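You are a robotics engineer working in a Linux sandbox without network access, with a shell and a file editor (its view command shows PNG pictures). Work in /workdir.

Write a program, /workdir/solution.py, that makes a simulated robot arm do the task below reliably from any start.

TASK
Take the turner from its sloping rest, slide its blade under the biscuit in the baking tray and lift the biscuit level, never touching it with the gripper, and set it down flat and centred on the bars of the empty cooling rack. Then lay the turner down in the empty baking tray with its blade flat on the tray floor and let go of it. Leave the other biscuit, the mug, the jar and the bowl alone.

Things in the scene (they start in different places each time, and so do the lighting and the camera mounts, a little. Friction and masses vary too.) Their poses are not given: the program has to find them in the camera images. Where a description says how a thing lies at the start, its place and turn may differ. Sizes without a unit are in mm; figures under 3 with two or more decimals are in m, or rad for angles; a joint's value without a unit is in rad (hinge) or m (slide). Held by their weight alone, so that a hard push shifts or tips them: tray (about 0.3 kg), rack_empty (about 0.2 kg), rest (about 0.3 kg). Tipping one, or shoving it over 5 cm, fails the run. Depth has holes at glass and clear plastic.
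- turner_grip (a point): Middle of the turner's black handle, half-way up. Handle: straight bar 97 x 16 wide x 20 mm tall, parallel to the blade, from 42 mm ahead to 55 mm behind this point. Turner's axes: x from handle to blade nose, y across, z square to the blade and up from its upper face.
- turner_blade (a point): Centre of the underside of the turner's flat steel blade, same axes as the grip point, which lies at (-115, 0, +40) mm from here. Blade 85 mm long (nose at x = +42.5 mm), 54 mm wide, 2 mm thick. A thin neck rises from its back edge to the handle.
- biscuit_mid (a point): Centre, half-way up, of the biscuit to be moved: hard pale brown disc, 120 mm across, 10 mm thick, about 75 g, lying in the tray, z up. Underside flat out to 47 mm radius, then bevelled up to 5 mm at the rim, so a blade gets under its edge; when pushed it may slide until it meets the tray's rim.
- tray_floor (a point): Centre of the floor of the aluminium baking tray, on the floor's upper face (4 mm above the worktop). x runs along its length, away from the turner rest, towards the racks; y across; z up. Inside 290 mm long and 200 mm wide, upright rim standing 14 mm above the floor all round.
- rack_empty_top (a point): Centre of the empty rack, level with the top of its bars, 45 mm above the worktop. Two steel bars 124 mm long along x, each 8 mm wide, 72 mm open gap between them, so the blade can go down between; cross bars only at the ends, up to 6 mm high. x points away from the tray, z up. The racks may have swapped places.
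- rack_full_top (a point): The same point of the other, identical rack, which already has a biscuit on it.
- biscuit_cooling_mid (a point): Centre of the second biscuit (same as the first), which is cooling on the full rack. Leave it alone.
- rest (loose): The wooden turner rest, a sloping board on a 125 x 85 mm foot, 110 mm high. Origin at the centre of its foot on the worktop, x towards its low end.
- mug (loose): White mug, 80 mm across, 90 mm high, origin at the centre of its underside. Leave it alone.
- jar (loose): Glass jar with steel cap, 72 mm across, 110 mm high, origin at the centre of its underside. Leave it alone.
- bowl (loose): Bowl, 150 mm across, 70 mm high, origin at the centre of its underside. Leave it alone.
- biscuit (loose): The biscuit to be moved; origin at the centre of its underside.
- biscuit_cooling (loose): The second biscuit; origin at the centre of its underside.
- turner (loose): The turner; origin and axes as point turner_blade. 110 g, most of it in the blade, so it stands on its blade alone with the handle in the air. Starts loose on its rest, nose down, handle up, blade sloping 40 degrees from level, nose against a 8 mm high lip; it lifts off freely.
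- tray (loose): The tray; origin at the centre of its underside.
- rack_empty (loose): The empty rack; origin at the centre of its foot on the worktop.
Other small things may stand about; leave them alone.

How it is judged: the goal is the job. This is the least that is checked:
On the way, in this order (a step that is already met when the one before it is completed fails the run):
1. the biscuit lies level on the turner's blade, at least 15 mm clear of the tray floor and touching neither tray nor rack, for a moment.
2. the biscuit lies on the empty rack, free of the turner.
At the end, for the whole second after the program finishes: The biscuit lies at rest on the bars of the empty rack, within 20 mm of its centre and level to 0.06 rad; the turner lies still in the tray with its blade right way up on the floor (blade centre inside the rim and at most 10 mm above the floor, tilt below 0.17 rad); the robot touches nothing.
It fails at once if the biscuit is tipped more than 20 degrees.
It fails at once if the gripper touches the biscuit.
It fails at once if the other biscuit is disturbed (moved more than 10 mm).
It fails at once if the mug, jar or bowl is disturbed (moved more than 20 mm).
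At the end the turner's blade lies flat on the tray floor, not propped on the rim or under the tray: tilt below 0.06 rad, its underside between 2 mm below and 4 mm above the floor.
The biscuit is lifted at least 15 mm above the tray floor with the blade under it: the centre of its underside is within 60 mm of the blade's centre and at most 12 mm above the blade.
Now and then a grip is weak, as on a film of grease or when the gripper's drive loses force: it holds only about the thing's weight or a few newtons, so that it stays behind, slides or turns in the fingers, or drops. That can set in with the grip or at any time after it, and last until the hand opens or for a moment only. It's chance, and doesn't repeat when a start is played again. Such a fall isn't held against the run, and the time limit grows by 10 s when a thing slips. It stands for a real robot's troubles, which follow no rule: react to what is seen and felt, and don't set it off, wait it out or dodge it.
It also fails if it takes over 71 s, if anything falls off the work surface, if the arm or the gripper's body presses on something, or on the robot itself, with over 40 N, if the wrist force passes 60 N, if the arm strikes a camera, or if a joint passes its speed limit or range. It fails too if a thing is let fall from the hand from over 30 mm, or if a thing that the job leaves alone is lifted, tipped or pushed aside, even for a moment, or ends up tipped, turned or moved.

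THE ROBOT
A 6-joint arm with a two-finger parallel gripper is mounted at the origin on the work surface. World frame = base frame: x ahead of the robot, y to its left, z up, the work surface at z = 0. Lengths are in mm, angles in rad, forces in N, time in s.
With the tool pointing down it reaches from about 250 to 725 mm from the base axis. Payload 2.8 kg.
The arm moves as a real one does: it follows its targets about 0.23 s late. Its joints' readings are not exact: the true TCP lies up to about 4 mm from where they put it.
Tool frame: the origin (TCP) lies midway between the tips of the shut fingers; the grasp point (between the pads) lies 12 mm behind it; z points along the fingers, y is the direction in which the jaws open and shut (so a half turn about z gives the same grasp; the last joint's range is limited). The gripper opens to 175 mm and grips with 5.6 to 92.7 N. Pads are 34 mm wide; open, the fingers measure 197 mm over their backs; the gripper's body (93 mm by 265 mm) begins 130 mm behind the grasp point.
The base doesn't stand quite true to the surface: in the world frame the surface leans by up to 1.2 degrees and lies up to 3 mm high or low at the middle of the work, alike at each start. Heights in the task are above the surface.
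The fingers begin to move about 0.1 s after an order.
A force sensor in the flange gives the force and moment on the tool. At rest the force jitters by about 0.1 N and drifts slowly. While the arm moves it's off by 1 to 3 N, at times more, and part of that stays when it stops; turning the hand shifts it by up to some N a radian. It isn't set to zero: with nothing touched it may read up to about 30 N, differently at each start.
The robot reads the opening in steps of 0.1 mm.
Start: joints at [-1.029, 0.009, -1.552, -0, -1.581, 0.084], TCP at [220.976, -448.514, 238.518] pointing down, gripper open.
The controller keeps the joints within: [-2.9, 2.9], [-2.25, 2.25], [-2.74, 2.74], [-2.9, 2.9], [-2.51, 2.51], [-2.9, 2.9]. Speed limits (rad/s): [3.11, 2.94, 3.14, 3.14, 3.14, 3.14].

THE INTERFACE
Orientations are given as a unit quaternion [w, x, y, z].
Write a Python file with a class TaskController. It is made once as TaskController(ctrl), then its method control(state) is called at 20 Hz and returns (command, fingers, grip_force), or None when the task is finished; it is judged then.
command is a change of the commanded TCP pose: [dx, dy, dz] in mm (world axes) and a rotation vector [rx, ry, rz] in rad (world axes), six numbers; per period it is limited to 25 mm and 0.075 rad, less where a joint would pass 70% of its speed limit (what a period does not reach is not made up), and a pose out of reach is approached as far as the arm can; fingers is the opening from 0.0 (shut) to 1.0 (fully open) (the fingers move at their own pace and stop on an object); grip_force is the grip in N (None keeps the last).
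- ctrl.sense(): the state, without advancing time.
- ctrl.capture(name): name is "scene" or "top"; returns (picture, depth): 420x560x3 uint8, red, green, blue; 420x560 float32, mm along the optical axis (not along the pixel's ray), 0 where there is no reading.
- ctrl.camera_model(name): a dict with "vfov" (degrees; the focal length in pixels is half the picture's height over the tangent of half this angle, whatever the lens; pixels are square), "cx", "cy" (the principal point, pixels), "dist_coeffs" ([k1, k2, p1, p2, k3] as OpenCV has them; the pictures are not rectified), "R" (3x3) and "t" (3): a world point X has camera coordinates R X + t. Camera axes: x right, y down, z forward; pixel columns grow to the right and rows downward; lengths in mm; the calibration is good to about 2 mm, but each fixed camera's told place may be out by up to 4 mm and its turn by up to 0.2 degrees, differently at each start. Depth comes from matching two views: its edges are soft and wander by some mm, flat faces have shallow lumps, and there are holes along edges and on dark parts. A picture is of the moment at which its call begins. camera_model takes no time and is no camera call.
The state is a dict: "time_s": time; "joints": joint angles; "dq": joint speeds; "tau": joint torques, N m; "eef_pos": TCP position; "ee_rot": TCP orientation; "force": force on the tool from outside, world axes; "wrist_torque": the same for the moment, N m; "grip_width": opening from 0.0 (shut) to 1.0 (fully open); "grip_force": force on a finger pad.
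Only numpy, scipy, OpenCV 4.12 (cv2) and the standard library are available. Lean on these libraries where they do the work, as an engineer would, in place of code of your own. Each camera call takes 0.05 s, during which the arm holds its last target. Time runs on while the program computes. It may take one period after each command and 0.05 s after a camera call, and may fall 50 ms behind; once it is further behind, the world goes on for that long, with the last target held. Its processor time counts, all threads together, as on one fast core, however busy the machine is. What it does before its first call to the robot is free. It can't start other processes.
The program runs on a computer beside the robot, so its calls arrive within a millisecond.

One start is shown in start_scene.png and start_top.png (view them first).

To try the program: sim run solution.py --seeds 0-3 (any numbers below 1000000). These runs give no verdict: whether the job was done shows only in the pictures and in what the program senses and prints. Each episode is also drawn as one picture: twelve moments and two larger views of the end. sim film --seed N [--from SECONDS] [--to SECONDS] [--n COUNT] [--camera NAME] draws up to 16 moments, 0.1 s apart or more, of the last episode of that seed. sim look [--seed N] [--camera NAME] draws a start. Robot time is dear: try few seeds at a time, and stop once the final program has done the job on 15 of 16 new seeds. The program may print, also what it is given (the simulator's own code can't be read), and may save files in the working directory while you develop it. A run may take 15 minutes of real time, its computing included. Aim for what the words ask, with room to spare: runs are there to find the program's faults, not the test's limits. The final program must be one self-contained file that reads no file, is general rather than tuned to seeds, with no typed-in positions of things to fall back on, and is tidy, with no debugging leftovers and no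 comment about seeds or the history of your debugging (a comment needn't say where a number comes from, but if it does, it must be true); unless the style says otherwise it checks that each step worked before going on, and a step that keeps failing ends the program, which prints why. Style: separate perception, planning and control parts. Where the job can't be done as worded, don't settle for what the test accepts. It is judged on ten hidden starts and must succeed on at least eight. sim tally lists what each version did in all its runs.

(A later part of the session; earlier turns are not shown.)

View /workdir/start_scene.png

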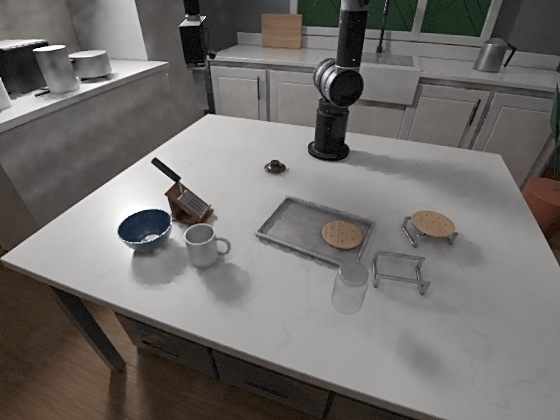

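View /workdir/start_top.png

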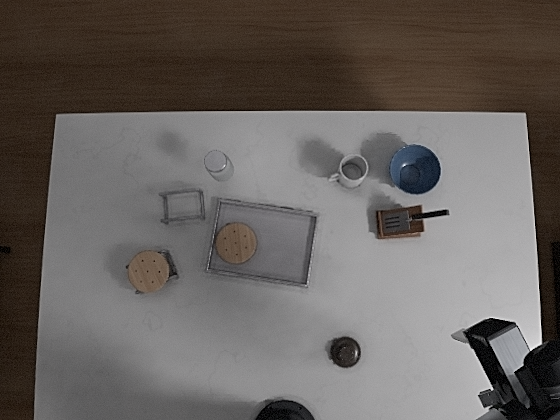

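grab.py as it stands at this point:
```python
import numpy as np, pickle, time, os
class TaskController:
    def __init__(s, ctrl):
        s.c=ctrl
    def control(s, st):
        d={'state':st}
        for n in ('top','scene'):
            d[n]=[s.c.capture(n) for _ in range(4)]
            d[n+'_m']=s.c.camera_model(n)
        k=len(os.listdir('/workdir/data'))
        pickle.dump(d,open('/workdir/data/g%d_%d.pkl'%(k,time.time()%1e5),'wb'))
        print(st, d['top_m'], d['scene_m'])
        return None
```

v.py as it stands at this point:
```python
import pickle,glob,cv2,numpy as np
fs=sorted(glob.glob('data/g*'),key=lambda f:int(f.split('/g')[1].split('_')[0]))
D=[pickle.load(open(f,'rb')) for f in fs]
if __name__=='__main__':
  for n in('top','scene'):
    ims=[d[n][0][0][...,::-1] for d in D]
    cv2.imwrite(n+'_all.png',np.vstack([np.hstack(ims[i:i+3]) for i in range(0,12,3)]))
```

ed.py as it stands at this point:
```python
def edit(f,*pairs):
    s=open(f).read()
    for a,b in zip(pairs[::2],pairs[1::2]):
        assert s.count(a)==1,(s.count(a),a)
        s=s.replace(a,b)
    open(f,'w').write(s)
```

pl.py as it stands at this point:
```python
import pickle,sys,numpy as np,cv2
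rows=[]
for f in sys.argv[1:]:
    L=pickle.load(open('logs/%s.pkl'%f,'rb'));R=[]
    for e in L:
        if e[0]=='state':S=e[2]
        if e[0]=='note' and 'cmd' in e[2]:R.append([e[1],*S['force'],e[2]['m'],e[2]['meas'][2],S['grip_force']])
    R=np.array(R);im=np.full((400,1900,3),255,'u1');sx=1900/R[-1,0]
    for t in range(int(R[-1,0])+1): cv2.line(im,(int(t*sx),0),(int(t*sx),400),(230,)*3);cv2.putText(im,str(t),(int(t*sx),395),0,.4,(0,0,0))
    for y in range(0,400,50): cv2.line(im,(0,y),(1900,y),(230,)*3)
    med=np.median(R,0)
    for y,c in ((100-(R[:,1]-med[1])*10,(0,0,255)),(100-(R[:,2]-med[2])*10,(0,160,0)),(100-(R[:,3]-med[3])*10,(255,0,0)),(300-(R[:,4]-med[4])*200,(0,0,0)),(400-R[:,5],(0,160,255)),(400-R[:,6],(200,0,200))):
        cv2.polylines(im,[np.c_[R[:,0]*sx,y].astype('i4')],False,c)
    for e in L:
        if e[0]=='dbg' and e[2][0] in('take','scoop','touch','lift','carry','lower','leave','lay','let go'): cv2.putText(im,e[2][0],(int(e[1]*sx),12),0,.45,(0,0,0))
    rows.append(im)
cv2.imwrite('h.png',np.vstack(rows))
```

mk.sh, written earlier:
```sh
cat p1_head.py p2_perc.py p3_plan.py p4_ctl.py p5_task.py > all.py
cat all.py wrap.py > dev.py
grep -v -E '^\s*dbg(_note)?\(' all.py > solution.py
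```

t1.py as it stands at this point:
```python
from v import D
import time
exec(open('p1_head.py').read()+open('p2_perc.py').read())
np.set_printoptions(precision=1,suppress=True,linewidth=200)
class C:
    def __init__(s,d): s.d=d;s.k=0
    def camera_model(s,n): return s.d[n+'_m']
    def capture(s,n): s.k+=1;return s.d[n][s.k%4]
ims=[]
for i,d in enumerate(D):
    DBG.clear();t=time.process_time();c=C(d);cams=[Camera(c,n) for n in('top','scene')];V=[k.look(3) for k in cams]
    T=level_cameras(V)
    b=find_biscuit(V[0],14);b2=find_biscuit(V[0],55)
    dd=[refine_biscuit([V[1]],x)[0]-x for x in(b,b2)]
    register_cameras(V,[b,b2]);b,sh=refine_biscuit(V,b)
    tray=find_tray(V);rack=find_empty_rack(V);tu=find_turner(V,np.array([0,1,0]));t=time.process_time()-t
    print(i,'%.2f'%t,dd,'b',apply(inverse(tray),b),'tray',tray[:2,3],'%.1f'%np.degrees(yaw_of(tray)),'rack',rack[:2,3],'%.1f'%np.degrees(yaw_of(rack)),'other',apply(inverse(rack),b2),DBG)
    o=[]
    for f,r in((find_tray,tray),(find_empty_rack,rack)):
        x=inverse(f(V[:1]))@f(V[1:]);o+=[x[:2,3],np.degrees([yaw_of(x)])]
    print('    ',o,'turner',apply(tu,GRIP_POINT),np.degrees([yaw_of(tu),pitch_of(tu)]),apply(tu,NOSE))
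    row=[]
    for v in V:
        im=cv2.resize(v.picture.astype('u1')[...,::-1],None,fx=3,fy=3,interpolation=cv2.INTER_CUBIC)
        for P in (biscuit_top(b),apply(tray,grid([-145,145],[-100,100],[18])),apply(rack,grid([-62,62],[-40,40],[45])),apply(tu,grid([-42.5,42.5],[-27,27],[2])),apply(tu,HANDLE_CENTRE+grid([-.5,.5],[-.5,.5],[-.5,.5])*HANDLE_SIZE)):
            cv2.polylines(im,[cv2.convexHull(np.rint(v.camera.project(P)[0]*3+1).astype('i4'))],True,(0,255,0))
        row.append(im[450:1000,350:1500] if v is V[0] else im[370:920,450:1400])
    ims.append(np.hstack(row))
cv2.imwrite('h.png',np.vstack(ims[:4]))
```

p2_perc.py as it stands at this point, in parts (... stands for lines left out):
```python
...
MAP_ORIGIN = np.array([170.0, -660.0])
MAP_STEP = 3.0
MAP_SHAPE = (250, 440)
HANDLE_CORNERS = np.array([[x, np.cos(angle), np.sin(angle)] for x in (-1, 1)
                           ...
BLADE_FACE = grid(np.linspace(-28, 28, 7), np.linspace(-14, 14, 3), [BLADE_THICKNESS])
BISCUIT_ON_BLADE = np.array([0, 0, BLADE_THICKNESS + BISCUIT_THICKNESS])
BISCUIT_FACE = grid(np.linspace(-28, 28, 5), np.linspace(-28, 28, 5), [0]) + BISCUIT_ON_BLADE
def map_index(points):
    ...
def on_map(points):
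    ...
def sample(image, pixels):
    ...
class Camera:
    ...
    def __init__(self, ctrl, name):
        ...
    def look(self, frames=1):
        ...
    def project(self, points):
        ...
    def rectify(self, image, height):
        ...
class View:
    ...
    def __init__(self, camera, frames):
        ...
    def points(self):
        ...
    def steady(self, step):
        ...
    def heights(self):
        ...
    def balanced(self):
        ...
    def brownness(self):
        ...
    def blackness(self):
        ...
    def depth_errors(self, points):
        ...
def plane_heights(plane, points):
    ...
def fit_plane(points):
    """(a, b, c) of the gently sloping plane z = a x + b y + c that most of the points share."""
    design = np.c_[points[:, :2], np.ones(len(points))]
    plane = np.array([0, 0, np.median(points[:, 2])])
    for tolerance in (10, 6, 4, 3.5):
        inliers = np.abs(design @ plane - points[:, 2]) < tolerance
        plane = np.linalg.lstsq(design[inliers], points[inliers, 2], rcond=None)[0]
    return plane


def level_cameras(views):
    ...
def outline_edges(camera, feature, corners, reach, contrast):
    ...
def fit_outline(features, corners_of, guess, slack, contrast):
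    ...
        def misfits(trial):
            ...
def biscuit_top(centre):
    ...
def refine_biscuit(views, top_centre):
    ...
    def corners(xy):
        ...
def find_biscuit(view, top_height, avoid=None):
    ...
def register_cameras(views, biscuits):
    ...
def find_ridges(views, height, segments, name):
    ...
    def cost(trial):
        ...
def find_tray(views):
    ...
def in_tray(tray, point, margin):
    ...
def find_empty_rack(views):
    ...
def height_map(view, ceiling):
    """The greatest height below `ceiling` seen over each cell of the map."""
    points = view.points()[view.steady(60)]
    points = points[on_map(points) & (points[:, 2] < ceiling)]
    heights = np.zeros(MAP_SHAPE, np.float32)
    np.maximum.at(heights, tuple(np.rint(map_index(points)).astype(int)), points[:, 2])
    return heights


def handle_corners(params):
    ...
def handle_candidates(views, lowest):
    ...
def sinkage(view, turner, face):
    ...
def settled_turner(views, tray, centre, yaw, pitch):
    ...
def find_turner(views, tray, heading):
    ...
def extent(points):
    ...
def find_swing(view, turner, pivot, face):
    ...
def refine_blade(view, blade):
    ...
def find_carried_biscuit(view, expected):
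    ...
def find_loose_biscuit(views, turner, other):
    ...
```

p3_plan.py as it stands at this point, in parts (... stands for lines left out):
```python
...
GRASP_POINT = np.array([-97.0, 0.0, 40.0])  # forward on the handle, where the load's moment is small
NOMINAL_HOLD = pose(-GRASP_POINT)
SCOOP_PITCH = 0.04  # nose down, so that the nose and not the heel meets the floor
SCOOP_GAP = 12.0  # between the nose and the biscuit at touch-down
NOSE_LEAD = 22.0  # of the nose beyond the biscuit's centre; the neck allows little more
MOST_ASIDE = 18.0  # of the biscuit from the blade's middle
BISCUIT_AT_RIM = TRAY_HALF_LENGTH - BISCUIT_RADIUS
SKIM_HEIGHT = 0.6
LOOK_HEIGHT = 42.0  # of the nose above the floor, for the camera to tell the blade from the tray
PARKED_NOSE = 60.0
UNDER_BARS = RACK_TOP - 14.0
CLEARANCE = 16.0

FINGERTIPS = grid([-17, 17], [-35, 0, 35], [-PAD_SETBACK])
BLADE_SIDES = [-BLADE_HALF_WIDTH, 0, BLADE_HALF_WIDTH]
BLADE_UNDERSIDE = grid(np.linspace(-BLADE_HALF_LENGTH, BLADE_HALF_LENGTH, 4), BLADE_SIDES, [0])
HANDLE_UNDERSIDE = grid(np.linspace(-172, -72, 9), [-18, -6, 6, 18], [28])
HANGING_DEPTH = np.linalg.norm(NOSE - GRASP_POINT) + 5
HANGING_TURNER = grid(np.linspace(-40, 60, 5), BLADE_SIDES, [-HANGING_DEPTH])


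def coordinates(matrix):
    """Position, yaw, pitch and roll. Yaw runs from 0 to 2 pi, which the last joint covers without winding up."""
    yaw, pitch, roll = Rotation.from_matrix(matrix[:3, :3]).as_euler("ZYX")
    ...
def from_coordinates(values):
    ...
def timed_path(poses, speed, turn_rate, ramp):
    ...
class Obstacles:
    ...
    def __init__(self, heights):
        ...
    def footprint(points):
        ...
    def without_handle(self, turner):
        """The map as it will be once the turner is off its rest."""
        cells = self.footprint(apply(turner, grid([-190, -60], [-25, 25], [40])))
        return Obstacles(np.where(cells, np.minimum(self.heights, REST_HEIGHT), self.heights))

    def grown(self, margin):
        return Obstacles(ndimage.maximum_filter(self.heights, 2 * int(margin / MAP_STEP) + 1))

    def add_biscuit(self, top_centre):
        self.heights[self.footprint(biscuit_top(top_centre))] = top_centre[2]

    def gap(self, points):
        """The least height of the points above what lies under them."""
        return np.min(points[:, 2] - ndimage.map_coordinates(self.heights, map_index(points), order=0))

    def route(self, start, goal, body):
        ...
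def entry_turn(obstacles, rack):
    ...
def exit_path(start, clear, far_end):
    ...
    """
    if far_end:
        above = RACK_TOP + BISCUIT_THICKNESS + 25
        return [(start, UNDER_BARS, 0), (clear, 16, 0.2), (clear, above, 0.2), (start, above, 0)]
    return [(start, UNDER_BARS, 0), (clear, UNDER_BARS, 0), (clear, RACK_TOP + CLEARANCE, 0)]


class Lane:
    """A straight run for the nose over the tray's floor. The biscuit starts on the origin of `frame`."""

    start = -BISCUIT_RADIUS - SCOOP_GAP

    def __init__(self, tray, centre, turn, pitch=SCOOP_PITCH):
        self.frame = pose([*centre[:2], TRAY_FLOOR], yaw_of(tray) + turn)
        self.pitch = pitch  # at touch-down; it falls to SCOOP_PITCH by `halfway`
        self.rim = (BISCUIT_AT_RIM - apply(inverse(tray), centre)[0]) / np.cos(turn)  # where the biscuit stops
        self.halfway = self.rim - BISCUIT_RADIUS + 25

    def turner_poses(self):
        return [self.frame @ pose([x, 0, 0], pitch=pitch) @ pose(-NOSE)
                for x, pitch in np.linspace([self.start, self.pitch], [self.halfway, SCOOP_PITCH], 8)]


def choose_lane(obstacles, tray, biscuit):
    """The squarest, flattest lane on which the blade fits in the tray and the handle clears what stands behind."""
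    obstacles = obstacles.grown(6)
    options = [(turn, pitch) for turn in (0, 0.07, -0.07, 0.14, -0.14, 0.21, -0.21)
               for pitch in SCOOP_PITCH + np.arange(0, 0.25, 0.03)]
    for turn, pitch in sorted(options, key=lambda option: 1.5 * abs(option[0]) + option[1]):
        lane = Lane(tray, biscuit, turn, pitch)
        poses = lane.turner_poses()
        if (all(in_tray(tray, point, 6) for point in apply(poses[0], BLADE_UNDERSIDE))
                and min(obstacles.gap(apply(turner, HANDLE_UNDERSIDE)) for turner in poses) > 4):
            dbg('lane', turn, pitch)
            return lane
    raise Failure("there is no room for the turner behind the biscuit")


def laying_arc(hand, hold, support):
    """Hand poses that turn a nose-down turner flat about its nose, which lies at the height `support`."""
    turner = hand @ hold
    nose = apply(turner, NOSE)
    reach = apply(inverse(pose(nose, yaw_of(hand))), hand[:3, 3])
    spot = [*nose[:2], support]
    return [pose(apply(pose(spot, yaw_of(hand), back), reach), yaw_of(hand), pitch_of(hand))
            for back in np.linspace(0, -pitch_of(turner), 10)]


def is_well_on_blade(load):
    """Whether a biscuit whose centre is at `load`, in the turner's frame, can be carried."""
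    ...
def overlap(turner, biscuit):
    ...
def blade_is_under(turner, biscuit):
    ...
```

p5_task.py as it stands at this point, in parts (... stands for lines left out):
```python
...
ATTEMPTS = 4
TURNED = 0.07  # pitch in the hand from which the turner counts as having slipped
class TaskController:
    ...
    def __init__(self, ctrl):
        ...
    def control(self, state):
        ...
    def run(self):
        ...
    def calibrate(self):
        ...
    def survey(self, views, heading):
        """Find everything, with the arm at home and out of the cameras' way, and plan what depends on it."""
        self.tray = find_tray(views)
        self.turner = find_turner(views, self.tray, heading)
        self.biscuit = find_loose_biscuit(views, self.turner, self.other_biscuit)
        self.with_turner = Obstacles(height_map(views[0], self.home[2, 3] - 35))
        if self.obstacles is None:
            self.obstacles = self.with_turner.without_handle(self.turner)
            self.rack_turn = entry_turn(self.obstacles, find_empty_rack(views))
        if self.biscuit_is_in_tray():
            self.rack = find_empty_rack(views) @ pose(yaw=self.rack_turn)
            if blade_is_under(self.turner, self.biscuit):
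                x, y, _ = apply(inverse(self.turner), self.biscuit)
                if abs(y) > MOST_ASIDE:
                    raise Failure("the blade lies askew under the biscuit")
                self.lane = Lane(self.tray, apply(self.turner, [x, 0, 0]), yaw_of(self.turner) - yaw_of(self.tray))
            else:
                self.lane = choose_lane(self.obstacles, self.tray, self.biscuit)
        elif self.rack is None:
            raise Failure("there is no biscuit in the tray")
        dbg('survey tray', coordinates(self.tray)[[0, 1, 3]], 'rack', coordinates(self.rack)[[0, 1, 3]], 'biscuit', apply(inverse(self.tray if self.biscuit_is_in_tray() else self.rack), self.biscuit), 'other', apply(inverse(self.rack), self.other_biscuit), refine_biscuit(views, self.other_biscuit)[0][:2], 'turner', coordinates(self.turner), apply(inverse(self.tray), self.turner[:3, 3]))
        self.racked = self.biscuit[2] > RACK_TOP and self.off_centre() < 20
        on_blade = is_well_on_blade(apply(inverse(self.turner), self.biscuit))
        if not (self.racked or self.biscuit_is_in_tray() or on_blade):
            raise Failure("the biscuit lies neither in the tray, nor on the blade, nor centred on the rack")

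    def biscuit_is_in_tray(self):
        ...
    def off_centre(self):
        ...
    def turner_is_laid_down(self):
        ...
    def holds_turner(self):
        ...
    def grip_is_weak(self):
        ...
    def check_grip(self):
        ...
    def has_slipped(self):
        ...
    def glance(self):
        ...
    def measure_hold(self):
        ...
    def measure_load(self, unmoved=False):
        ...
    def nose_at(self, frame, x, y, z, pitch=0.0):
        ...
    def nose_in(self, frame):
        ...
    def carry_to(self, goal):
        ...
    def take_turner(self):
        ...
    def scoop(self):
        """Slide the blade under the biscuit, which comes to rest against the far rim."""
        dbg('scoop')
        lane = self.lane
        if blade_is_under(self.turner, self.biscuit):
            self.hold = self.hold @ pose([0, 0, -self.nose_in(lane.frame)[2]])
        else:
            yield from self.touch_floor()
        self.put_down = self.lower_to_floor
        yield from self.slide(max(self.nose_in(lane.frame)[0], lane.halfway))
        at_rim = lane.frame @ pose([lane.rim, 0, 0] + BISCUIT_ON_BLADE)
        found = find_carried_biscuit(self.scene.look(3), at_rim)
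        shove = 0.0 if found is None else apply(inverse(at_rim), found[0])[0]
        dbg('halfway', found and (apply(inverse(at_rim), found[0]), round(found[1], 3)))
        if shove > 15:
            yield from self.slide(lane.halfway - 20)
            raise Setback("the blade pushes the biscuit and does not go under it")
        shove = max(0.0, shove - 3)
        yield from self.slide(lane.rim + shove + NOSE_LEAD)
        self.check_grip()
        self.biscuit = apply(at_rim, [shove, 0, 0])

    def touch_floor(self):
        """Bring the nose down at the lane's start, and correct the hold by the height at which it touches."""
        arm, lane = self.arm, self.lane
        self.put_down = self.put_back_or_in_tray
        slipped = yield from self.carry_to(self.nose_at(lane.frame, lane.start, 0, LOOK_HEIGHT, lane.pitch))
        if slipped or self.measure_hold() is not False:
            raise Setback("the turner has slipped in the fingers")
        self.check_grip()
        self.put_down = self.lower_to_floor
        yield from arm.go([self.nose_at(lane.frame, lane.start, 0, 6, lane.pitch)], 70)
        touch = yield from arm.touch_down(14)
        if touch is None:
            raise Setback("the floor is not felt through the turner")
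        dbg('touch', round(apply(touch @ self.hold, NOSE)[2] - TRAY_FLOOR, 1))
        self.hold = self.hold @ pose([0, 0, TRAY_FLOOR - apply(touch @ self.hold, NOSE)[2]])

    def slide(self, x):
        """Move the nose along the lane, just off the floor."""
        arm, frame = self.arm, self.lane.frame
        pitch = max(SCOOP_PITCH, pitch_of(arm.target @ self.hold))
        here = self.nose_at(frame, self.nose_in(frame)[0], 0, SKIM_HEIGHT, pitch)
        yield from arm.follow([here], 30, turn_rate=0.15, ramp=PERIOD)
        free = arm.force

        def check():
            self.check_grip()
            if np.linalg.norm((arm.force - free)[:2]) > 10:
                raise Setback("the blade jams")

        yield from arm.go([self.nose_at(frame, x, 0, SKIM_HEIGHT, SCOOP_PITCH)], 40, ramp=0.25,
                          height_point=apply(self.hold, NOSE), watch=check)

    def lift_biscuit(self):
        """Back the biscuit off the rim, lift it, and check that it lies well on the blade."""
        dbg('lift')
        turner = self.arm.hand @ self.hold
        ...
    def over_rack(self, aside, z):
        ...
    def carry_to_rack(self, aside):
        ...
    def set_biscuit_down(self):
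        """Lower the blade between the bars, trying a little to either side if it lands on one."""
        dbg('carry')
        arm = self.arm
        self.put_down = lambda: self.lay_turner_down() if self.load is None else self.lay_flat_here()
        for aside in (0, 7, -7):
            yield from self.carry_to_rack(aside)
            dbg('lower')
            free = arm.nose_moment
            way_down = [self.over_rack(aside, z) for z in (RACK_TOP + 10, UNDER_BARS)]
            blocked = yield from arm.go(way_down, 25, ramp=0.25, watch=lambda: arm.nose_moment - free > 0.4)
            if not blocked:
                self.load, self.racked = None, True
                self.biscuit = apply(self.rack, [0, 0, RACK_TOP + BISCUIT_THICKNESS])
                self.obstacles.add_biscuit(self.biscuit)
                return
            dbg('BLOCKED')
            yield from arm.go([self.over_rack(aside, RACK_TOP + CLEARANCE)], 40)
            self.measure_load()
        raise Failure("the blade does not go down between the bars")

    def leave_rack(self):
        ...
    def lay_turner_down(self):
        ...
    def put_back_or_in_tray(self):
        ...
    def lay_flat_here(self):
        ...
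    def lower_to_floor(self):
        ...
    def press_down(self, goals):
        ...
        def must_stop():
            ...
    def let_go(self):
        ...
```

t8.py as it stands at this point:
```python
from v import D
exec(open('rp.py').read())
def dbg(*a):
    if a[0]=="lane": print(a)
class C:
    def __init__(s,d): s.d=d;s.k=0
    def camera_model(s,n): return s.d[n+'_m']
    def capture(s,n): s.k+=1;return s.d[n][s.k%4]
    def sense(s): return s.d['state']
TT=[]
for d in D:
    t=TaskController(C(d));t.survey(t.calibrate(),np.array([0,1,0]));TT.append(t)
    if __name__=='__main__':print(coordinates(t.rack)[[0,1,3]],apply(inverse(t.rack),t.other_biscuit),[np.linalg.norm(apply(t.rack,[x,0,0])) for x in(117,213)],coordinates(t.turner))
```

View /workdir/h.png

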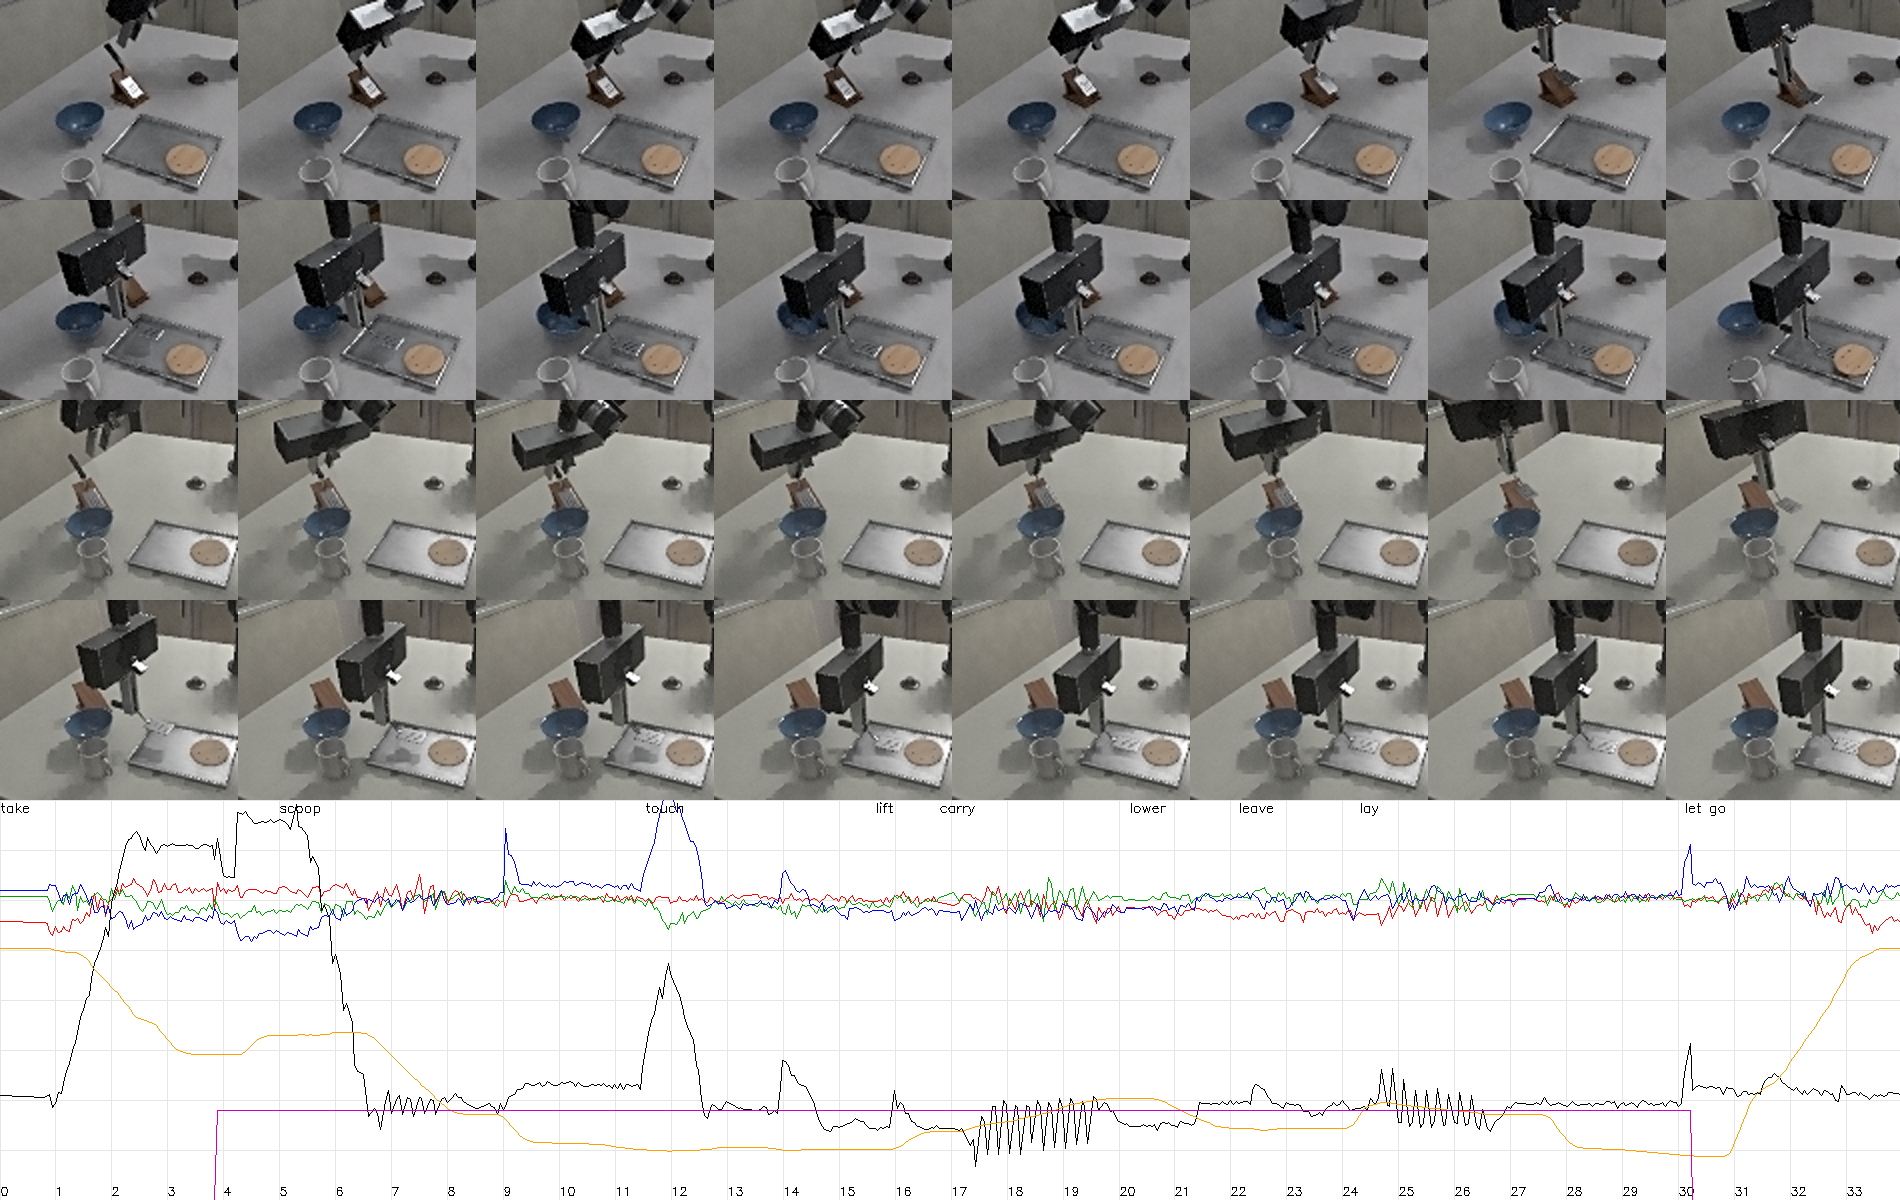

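```bash
cd /workdir; (sim film --seed 1003 --from 0 --to 35 --n 16 --camera scene; sim film --seed 1003 --from 0 --to 7.5 --n 16 --camera scene; sim film --seed 1003 --from 6 --to 9 --n 16 --camera scene) > f.txt; sim run grab.py --seeds 106-106 >/dev/null; sim run grab.py --seeds 1003-1003 >/dev/null; cat > t9.py <<'E'
import v;v.D[:]=v.D[-2:]
from t8 import *
r=[]
for t,d in zip(TT,v.D):
    H=t.obstacles.heights;im=cv2.resize(cv2.applyColorMap(np.clip(H*2.2,0,255).astype('u1'),cv2.COLORMAP_TURBO),None,fx=6,fy=6,interpolation=cv2.INTER_NEAREST)
    for p in map_index(apply(t.lane.turner_poses()[0],HANDLE_UNDERSIDE)).T: cv2.circle(im,(int(p[1]*6+3),int(p[0]*6+3)),2,(255,255,255),-1)
    vw=t.top.look(3);rgb=np.dstack([t.top.rectify(vw.picture[...,k],70) for k in(2,1,0)])
    g=cv2.resize(rgb,None,fx=6,fy=6).astype('u1');e=cv2.Canny(cv2.GaussianBlur(g,(0,0),3),10,30);im[e>0]=0
    r.append(im[90*6:230*6,50*6:200*6])
cv2.imwrite('h.png',np.hstack(r))
r=[]
for l in open('f.txt'):
    im=cv2.imread(l.split()[-1]);h,w=im.shape[0]//4,im.shape[1]//4
    T=[im[i//4*h:(i//4+1)*h,i%4*w:(i%4+1)*w] for i in range(16)]
    if not r: ref=T[0]
    r.append(np.hstack([cv2.resize(np.clip(cv2.absdiff(x,ref).astype(int)*4+x//4,0,255).astype('u1')[80:136,75:131],None,fx=2,fy=2) for x in T]))
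a=cv2.imread('h.png');cv2.imwrite('h.png',np.vstack([a[:,:1792]]+r))
E
OMP_NUM_THREADS=1 python3 t9.py
```

View /workdir/h.png

```text
('lane', 0, np.float64(0.07))
('lane', 0, np.float64(0.04))
```

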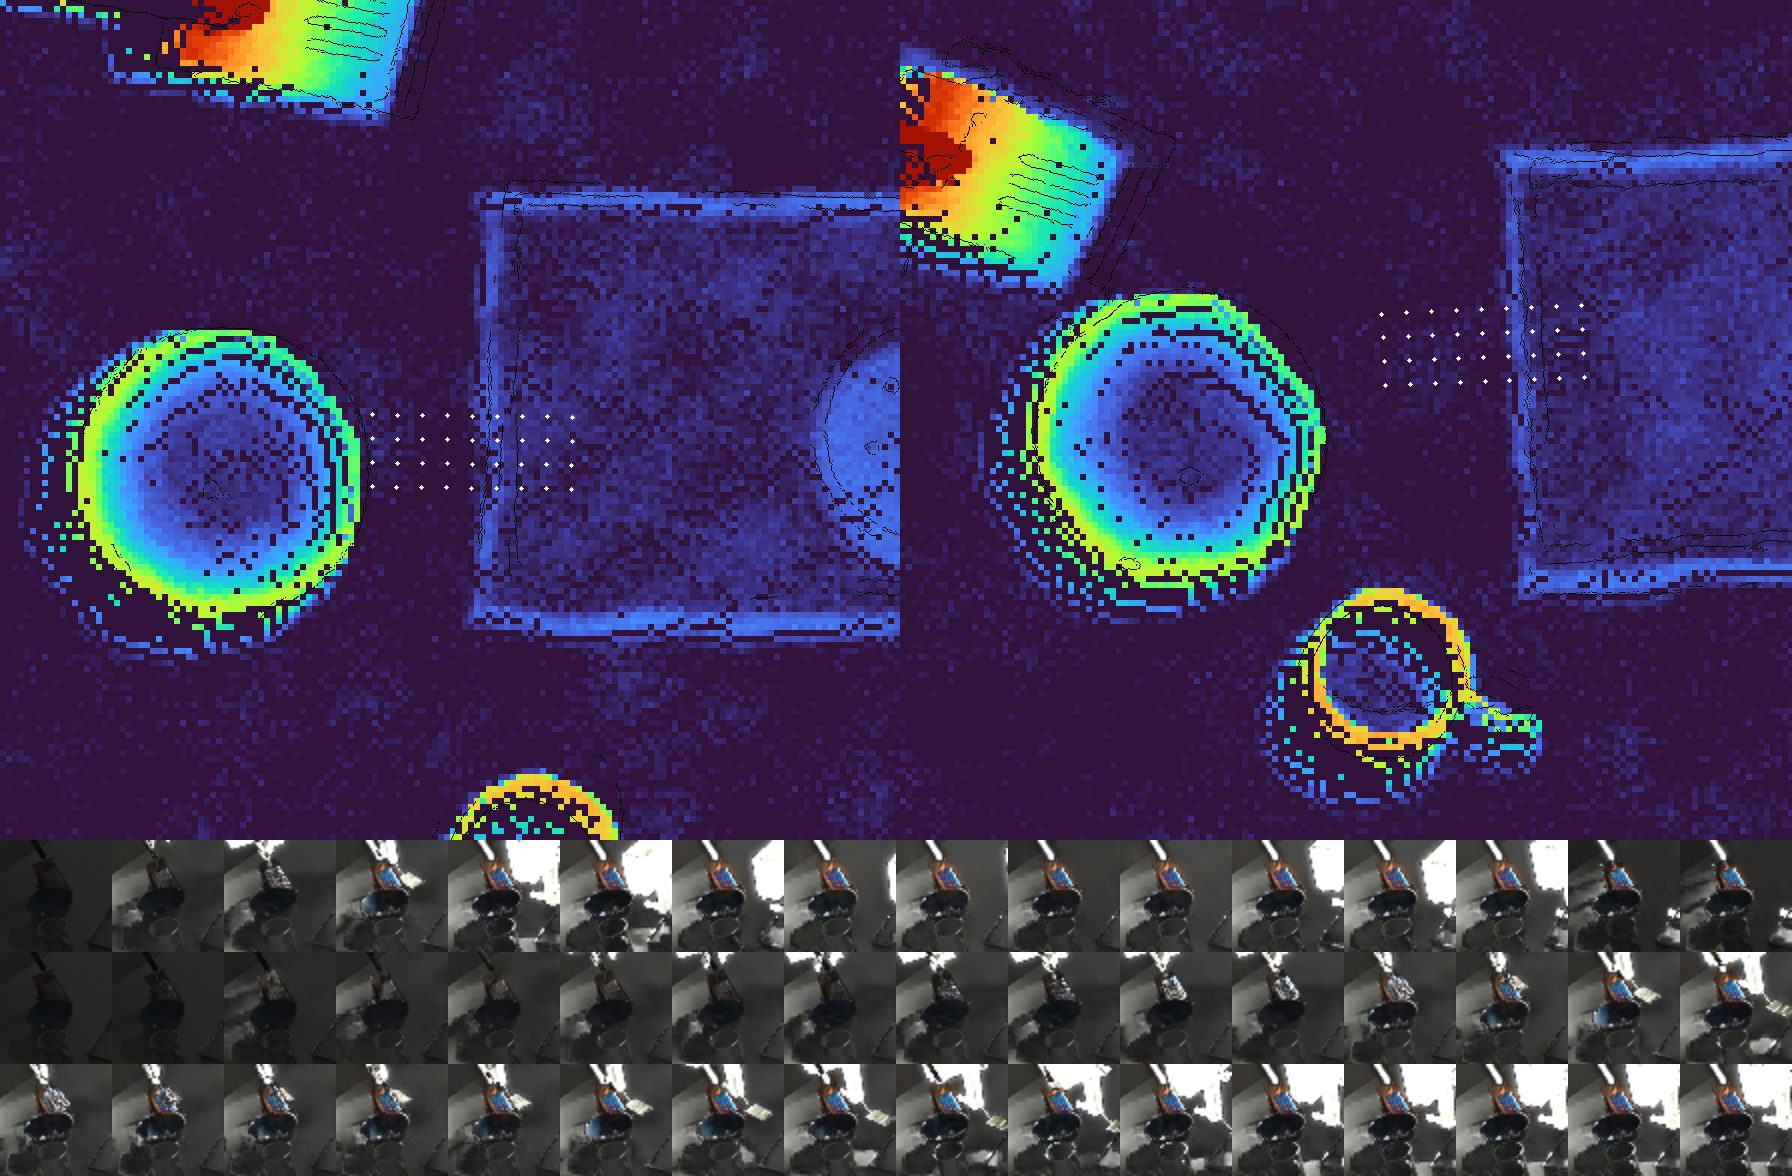

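```bash
cd /workdir; cat > idle.py <<'E'
class TaskController:
    def __init__(s,c): pass
    def control(s,st): return None if st['time_s']>14 else ([0]*6,1.0,None)
E
sim film --seed 1003 --from 0 --to 35 --n 4 --camera top > f.txt; sim run idle.py --seeds 1003-1003; sim tally | tail -2; python3 - <<'E'
import cv2,numpy as np
im=cv2.imread(open('f.txt').read().split()[-1]);print(im.shape)
E
```

```text
seed 1003: ran (15.35 s)
  peaks (forces smoothed over 0.04 s; joint_speed as a share of its limit): {'wrist_N': 0.03, 'joint_speed': 0.0}
seed 1003 drawn, picture: /workdir/pics/film_73_1003.png
1 run
version 22, solution.py as it stands: 16 runs, on seeds 1000-1015; peak wrist force 9 N, highest fall 0 mm, largest shift of a thing to be left alone 4 mm
version 23, idle.py: 1 runs, on seeds 1003; peak wrist force 0 N, highest fall 0 mm, largest shift of a thing to be left alone 0 mm
(900, 1200, 3)
```

```bash
cd /workdir; python3 - <<'E'
from ed import edit
edit('p2_perc.py','''    """The greatest height below `ceiling` seen over each cell of the map."""''','''    """The greatest height below `ceiling` over each cell of the map.

    Soft depth edges make thin rims, such as the bowl's, read too low, so tall ridges are raised.
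    """''',
'''points[:, 2])
    return heights
''','''points[:, 2])
    heights = ndimage.grey_closing(heights, 3)
    prominence = ndimage.white_tophat(heights, 9)
    return heights + np.where(heights > 32, np.minimum(1.5 * prominence, 24), 0)
''')
edit('p3_plan.py','obstacles = obstacles.grown(6)','obstacles = obstacles.grown(15)',
'''    def add_biscuit(self, top_centre):
        self.heights[self.footprint(biscuit_top(top_centre))] = top_centre[2]
''','''    def set_height(self, outline):
        """Make the area within the points `outline` as high as they are."""
        self.heights[self.footprint(outline)] = outline[0, 2]
''',
'HANGING_DEPTH =','RACK_OUTLINE = grid([-70, 70], [-52, 52], [RACK_TOP])\nHANGING_DEPTH =')
edit('p5_task.py','self.obstacles.add_biscuit(self.biscuit)','self.obstacles.set_height(biscuit_top(self.biscuit))',
'''            self.rack_turn = entry_turn(self.obstacles, find_empty_rack(views))
''','''            rack = find_empty_rack(views)
            self.obstacles.set_height(apply(rack, RACK_OUTLINE))
            self.rack_turn = entry_turn(self.obstacles, rack)
''')
E
sh mk.sh; sed -i 's/a\[0\]=="lane"/a[0] in("lane","entry")/' t8.py;  OMP_NUM_THREADS=1 python3 t8.py | grep -v '^\[' | sed 's/np.float64//g' | cut -c1-40 | paste -sd' ' ; sed -i '/^r=\[\]$/{x;s/^/x/;/xx/{x;Q};x}' t9.py; OMP_NUM_THREADS=1 python3 t9.py
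```

View /workdir/h.png

```text
('entry', 0.0, (26.24257802963257)) ('lane', 0, (0.04)) ('entry', 0.0, (15.8494873046875)) ('lane', 0, (0.04)) ('entry', 0.0, (14.308319091796875)) ('lane', 0, (0.04)) ('entry', 0.0, (10.912240982055664)) ('lane', 0, (0.04)) ('entry', 0.0, (15.174668312072754)) ('lane', 0, (0.04)) ('entry', 0.0, (24.639141082763672)) ('lane', 0, (0.1)) ('entry', 0.0, (26.0724196434021)) ('lane', 0, (0.04)) ('entry', 0.0, (12.135917663574226)) ('lane', 0, (0.04)) ('entry', 0.0, (25.440385818481438)) ('lane', 0, (0.04)) ('entry', 0.0, (25.320675373077393)) ('lane', 0, (0.04)) ('entry', 0.0, (25.619784832000732)) ('lane', 0, (0.04)) ('entry', 0.0, (24.519517421722412)) ('lane', 0, (0.04)) ('entry', 0.0, (-41.937286376953125)) ('entry', 3.141592653589793, (18.5164508 ('lane', 0, (0.19)) ('entry', 0.0, (-34.510581970214844)) ('entry', 3.141592653589793, (20.3986082 ('lane', 0, (0.04)) ('entry', 0.0, (-45.7669677734375)) ('entry', 3.141592653589793, (16.8120374 ('lane', 0, (0.04)) ('entry', 0.0, (-11.522819519042969)) ('entry', 3.141592653589793, (11.9316787 ('lane', 0, (0.04)) ('entry', 0.0, (-32.536415100097656)) ('entry', 3.141592653589793, (20.4017505 ('lane', 0, (0.07)) ('entry', 0.0, (25.9639949798584)) ('lane', 0, (0.25)) ('entry', 0.0, (12.235647201538082)) ('lane', 0, (0.04))
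('entry', 0.0, np.float64(25.9639949798584))
('lane', 0, np.float64(0.25))
('entry', 0.0, np.float64(12.235647201538082))
('lane', 0, np.float64(0.04))
```

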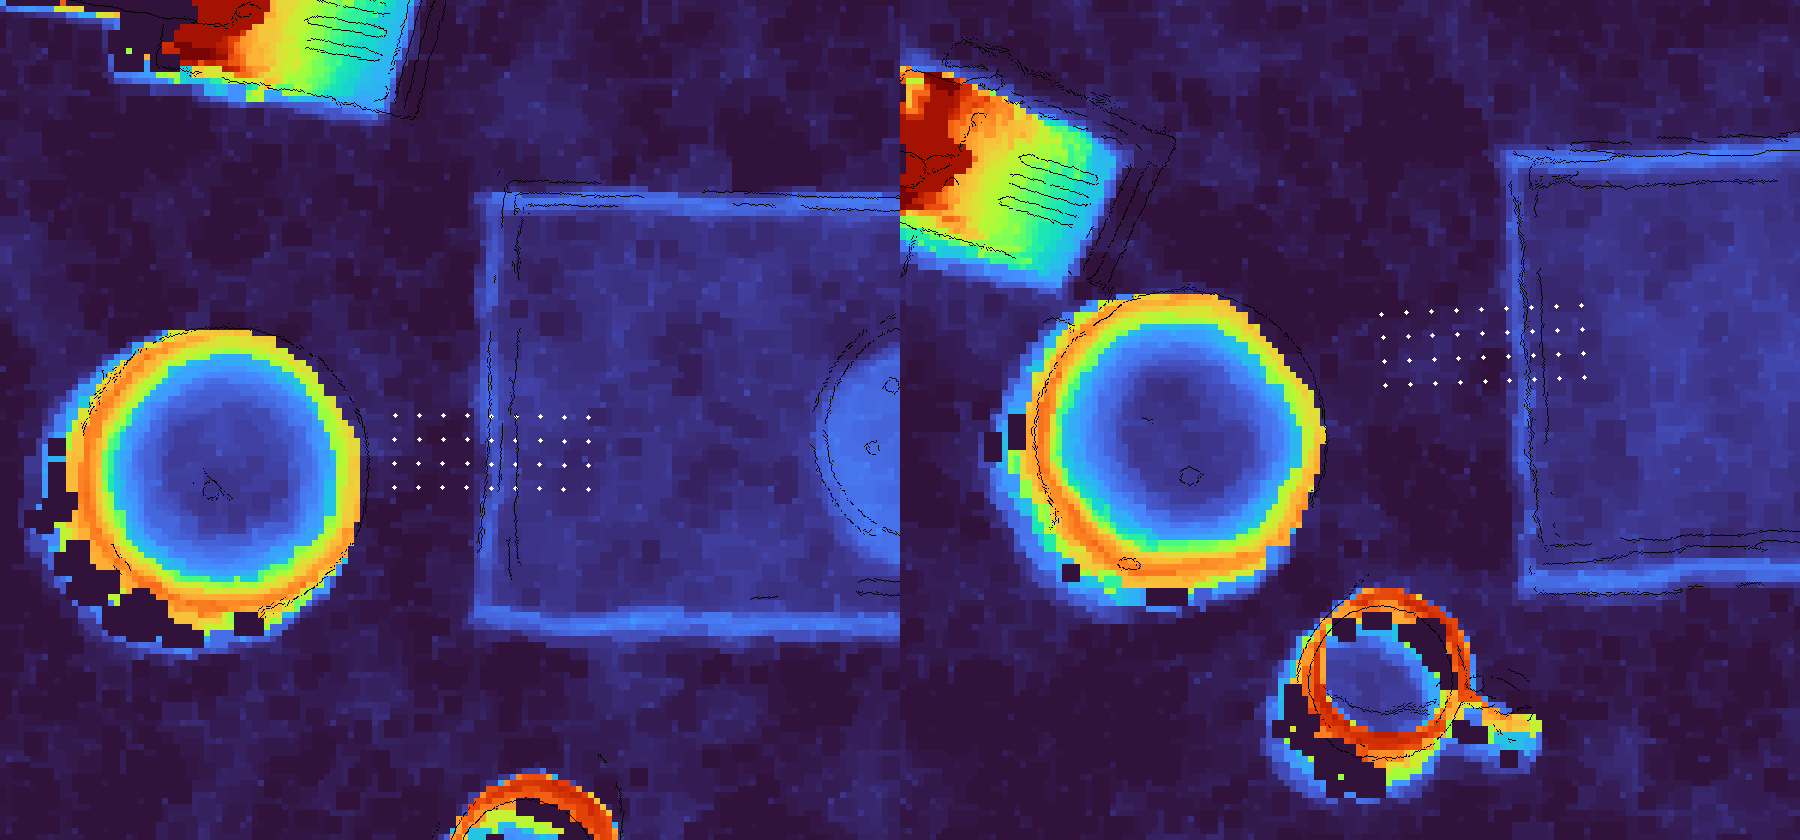

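```bash
cd /workdir; python3 - <<'E'
from ed import edit
s=open('p3_plan.py').read()
a=s.index('class Lane');b=s.index('def laying_arc')
s=s[:a]+'''class Lane:
    """A straight run for the nose over the tray's floor. The biscuit starts on the origin of `frame`."""

    start = -BISCUIT_RADIUS - SCOOP_GAP

    def __init__(self, tray, centre, turn, pitch=SCOOP_PITCH):
        self.frame = pose([*centre[:2], TRAY_FLOOR], yaw_of(tray) + turn)
        self.pitch = pitch  # at touch-down
        self.rim = (BISCUIT_AT_RIM - apply(inverse(tray), centre)[0]) / np.cos(turn)  # where the biscuit stops
        self.halfway = self.rim - BISCUIT_RADIUS + 25
        self.end = self.rim + NOSE_LEAD

    def pitch_at(self, x):
        return np.interp(x, [self.start, self.end], [self.pitch, SCOOP_PITCH])

    def turner_at(self, x):
        return self.frame @ pose([x, 0, 0], pitch=self.pitch_at(x)) @ pose(-NOSE)


def choose_lane(obstacles, tray, biscuit):
    """The squarest, flattest lane on which the blade fits in the tray and the handle clears what stands behind."""
    options = [(turn, pitch) for turn in (0, 0.07, -0.07, 0.14, -0.14, 0.21, -0.21)
               for pitch in SCOOP_PITCH + np.arange(0, 0.4, 0.03)]
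    options.sort(key=lambda option: 1.5 * abs(option[0]) + option[1])
    for margin in (15, 6):
        grown = obstacles.grown(margin)
        for turn, pitch in options:
            lane = Lane(tray, biscuit, turn, pitch)
            fits = all(in_tray(tray, point, 6) for point in apply(lane.turner_at(lane.start), BLADE_UNDERSIDE))
            handles = (apply(lane.turner_at(x), HANDLE_UNDERSIDE) for x in np.linspace(lane.start, lane.end, 12))
            if fits and all(grown.gap(handle) > 4 for handle in handles):
                dbg('lane', turn, round(float(pitch), 2), margin)
                return lane
    raise Failure("there is no room for the turner behind the biscuit")


'''+s[b:]
open('p3_plan.py','w').write(s)
edit('p5_task.py','''        arm, frame = self.arm, self.lane.frame
        pitch = max(SCOOP_PITCH, pitch_of(arm.target @ self.hold))
        here = self.nose_at(frame, self.nose_in(frame)[0], 0, SKIM_HEIGHT, pitch)
''','''        arm, lane = self.arm, self.lane
        here, there = (self.nose_at(lane.frame, along, 0, SKIM_HEIGHT, lane.pitch_at(along))
                       for along in (self.nose_in(lane.frame)[0], x))
''','''[self.nose_at(frame, x, 0, SKIM_HEIGHT, SCOOP_PITCH)], 40, ramp=0.25,
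                          height_point''','[there], 40, ramp=0.25, height_point',
'lane.rim + shove + NOSE_LEAD','lane.end + shove')
E
sh mk.sh; (for s in 106 1003 240; do sim run dev.py --seeds $s-$s & done; wait) | grep -v -E " load [0-9]|gap|cand|swing|printed|entry" | tee r4.txt; sim tally | tail -1; python3 pl.py $(grep -o 'logs/[0-9]*' r4.txt | cut -d/ -f2)
```

View /workdir/h.png

```text
seed 1003: ran (35.23 s, 0.97 s of it while the program computed)
  peaks (forces smoothed over 0.04 s; joint_speed as a share of its limit): {'wrist_N': 8.18, 'joint_speed': 0.47}
    0.0 lane 0 0.04 15
    0.0 survey tray [617.84 -54.91   1.62] rack [611.82 189.61   1.67] biscuit [70.87 14.02 14.  ] other [225.46  67.26  55.  ] [522.29 407.72] turner [ 532.52 -451.16   53.07    1.13    0.7    -0.  ] [-392.    103.13   53.07]
    0.0 take
    5.2 scoop
    9.1 hold [ 1.34 -1.22 -3.03] [0.02 0.01]
    12.3 touch -1.2
    14.3 halfway (array([ 0.15, -0.58, -1.15]), np.float64(0.042))
    16.6 lift
    17.7 load at [19.28  0.95 11.33] [-0.]
    17.7 carry
    20.0 load at [19.92 -1.62 11.32] [-0.]
    20.0 lower
    22.0 leave
    24.4 lay
    26.2 hold [ 0.72 -0.24 -3.  ] [0.02 0.01]
    29.1 let go
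    33.0 survey tray [617.99 -55.17   1.62] rack [611.82 189.61   1.67] biscuit [ 0.37 -0.79 55.  ] other [225.46  67.26  55.  ] [522.24 407.7 ] turner [618.84 -37.25   4.     1.61   0.     0.  ] [17.86 -1.71  4.  ]
    Done: the biscuit lies 1 mm from the rack's centre, and the turner flat in the tray.
    log /workdir/logs/2105208 t 33.0
seed 1003 drawn, picture: /workdir/pics/film_75_1003.png
1 run
seed 106: ran (36.63 s, 0.68 s of it while the program computed)
  peaks (forces smoothed over 0.04 s; joint_speed as a share of its limit): {'wrist_N': 13.16, 'joint_speed': 0.49}
    0.0 lane 0 0.25 15
    0.0 survey tray [ 645.34 -119.65    1.56] rack [463.17 327.29   1.83] biscuit [ 78.48 -21.08  14.  ] other [ -58.73 -162.21   55.  ] [634.9  313.12] turner [ 451.56 -349.62   51.51    1.31    0.7     0.  ] [-232.23  191.06   51.51]
    0.0 take
    5.1 scoop
    8.2 hold [-1.1  -2.46 -1.62] [0.02 0.01]
    11.6 touch -2.0
    13.5 halfway (array([-0.03, -1.71, -0.56]), np.float64(0.055))
    15.6 lift
    16.8 load at [19.64 -3.3  10.29] [0.01]
    16.8 carry
    20.3 load at [17.69 -2.36 11.74] [-0.01]
    20.3 lower
    22.3 leave
    24.8 lay
    27.8 hold [-1.9  -3.28 -2.  ] [0.02 0.01]
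    30.6 let go
    34.7 survey tray [ 644.01 -117.04    1.57] rack [463.17 327.29   1.83] biscuit [ 0.67 -3.01 55.  ] other [ -58.73 -162.21   55.  ] [634.52 313.05] turner [ 646.7  -103.13    4.      1.55    0.      0.  ] [13.91 -2.69  4.  ]
    Done: the biscuit lies 3 mm from the rack's centre, and the turner flat in the tray.
    log /workdir/logs/2105731 t 34.7
seed 106 drawn, picture: /workdir/pics/film_74_106.png
1 run
seed 240: ran (42.56 s, 0.76 s of it while the program computed)
  peaks (forces smoothed over 0.04 s; joint_speed as a share of its limit): {'wrist_N': 5.98, 'joint_speed': 0.45}
    0.0 lane 0 0.19 15
    0.0 survey tray [619.22 -69.96   1.55] rack [573.94 420.74   4.94] biscuit [ 63.26 -26.15  14.  ] other [174.2  -12.77  55.  ] [601.95 250.44] turner [ 596.94 -296.73   51.44    1.5     0.7     0.  ] [-227.21   17.15   51.44]
    0.0 take
    5.2 scoop
    7.8 hold [-1.3  -1.31 -2.51] [ 0.03 -0.01]
    10.9 touch -1.5
    13.0 halfway (array([ 0.1 , -0.07, -1.06]), np.float64(0.034))
    15.2 lift
    16.3 load at [19.5  -0.64 11.16] [0.01]
    16.3 carry
    22.6 load at [20.41  3.29 11.36] [0.01]
    22.6 lower
    24.6 leave
    28.1 lay
    33.8 hold [-1.62 -0.81 -2.12] [ 0.02 -0.01]
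    36.6 let go
    40.6 survey tray [619.04 -70.1    1.55] rack [573.94 420.74   4.94] biscuit [ 0.88  0.2  55.  ] other [174.2  -12.77  55.  ] [602.01 250.39] turner [623.99 -52.99   4.     1.5    0.     0.  ] [17.21 -4.58  4.  ]
    Done: the biscuit lies 1 mm from the rack's centre, and the turner flat in the tray.
    log /workdir/logs/2107088 t 40.6
seed 240 drawn, picture: /workdir/pics/film_76_240.png
1 run
The program as it stands hasn't run.
```

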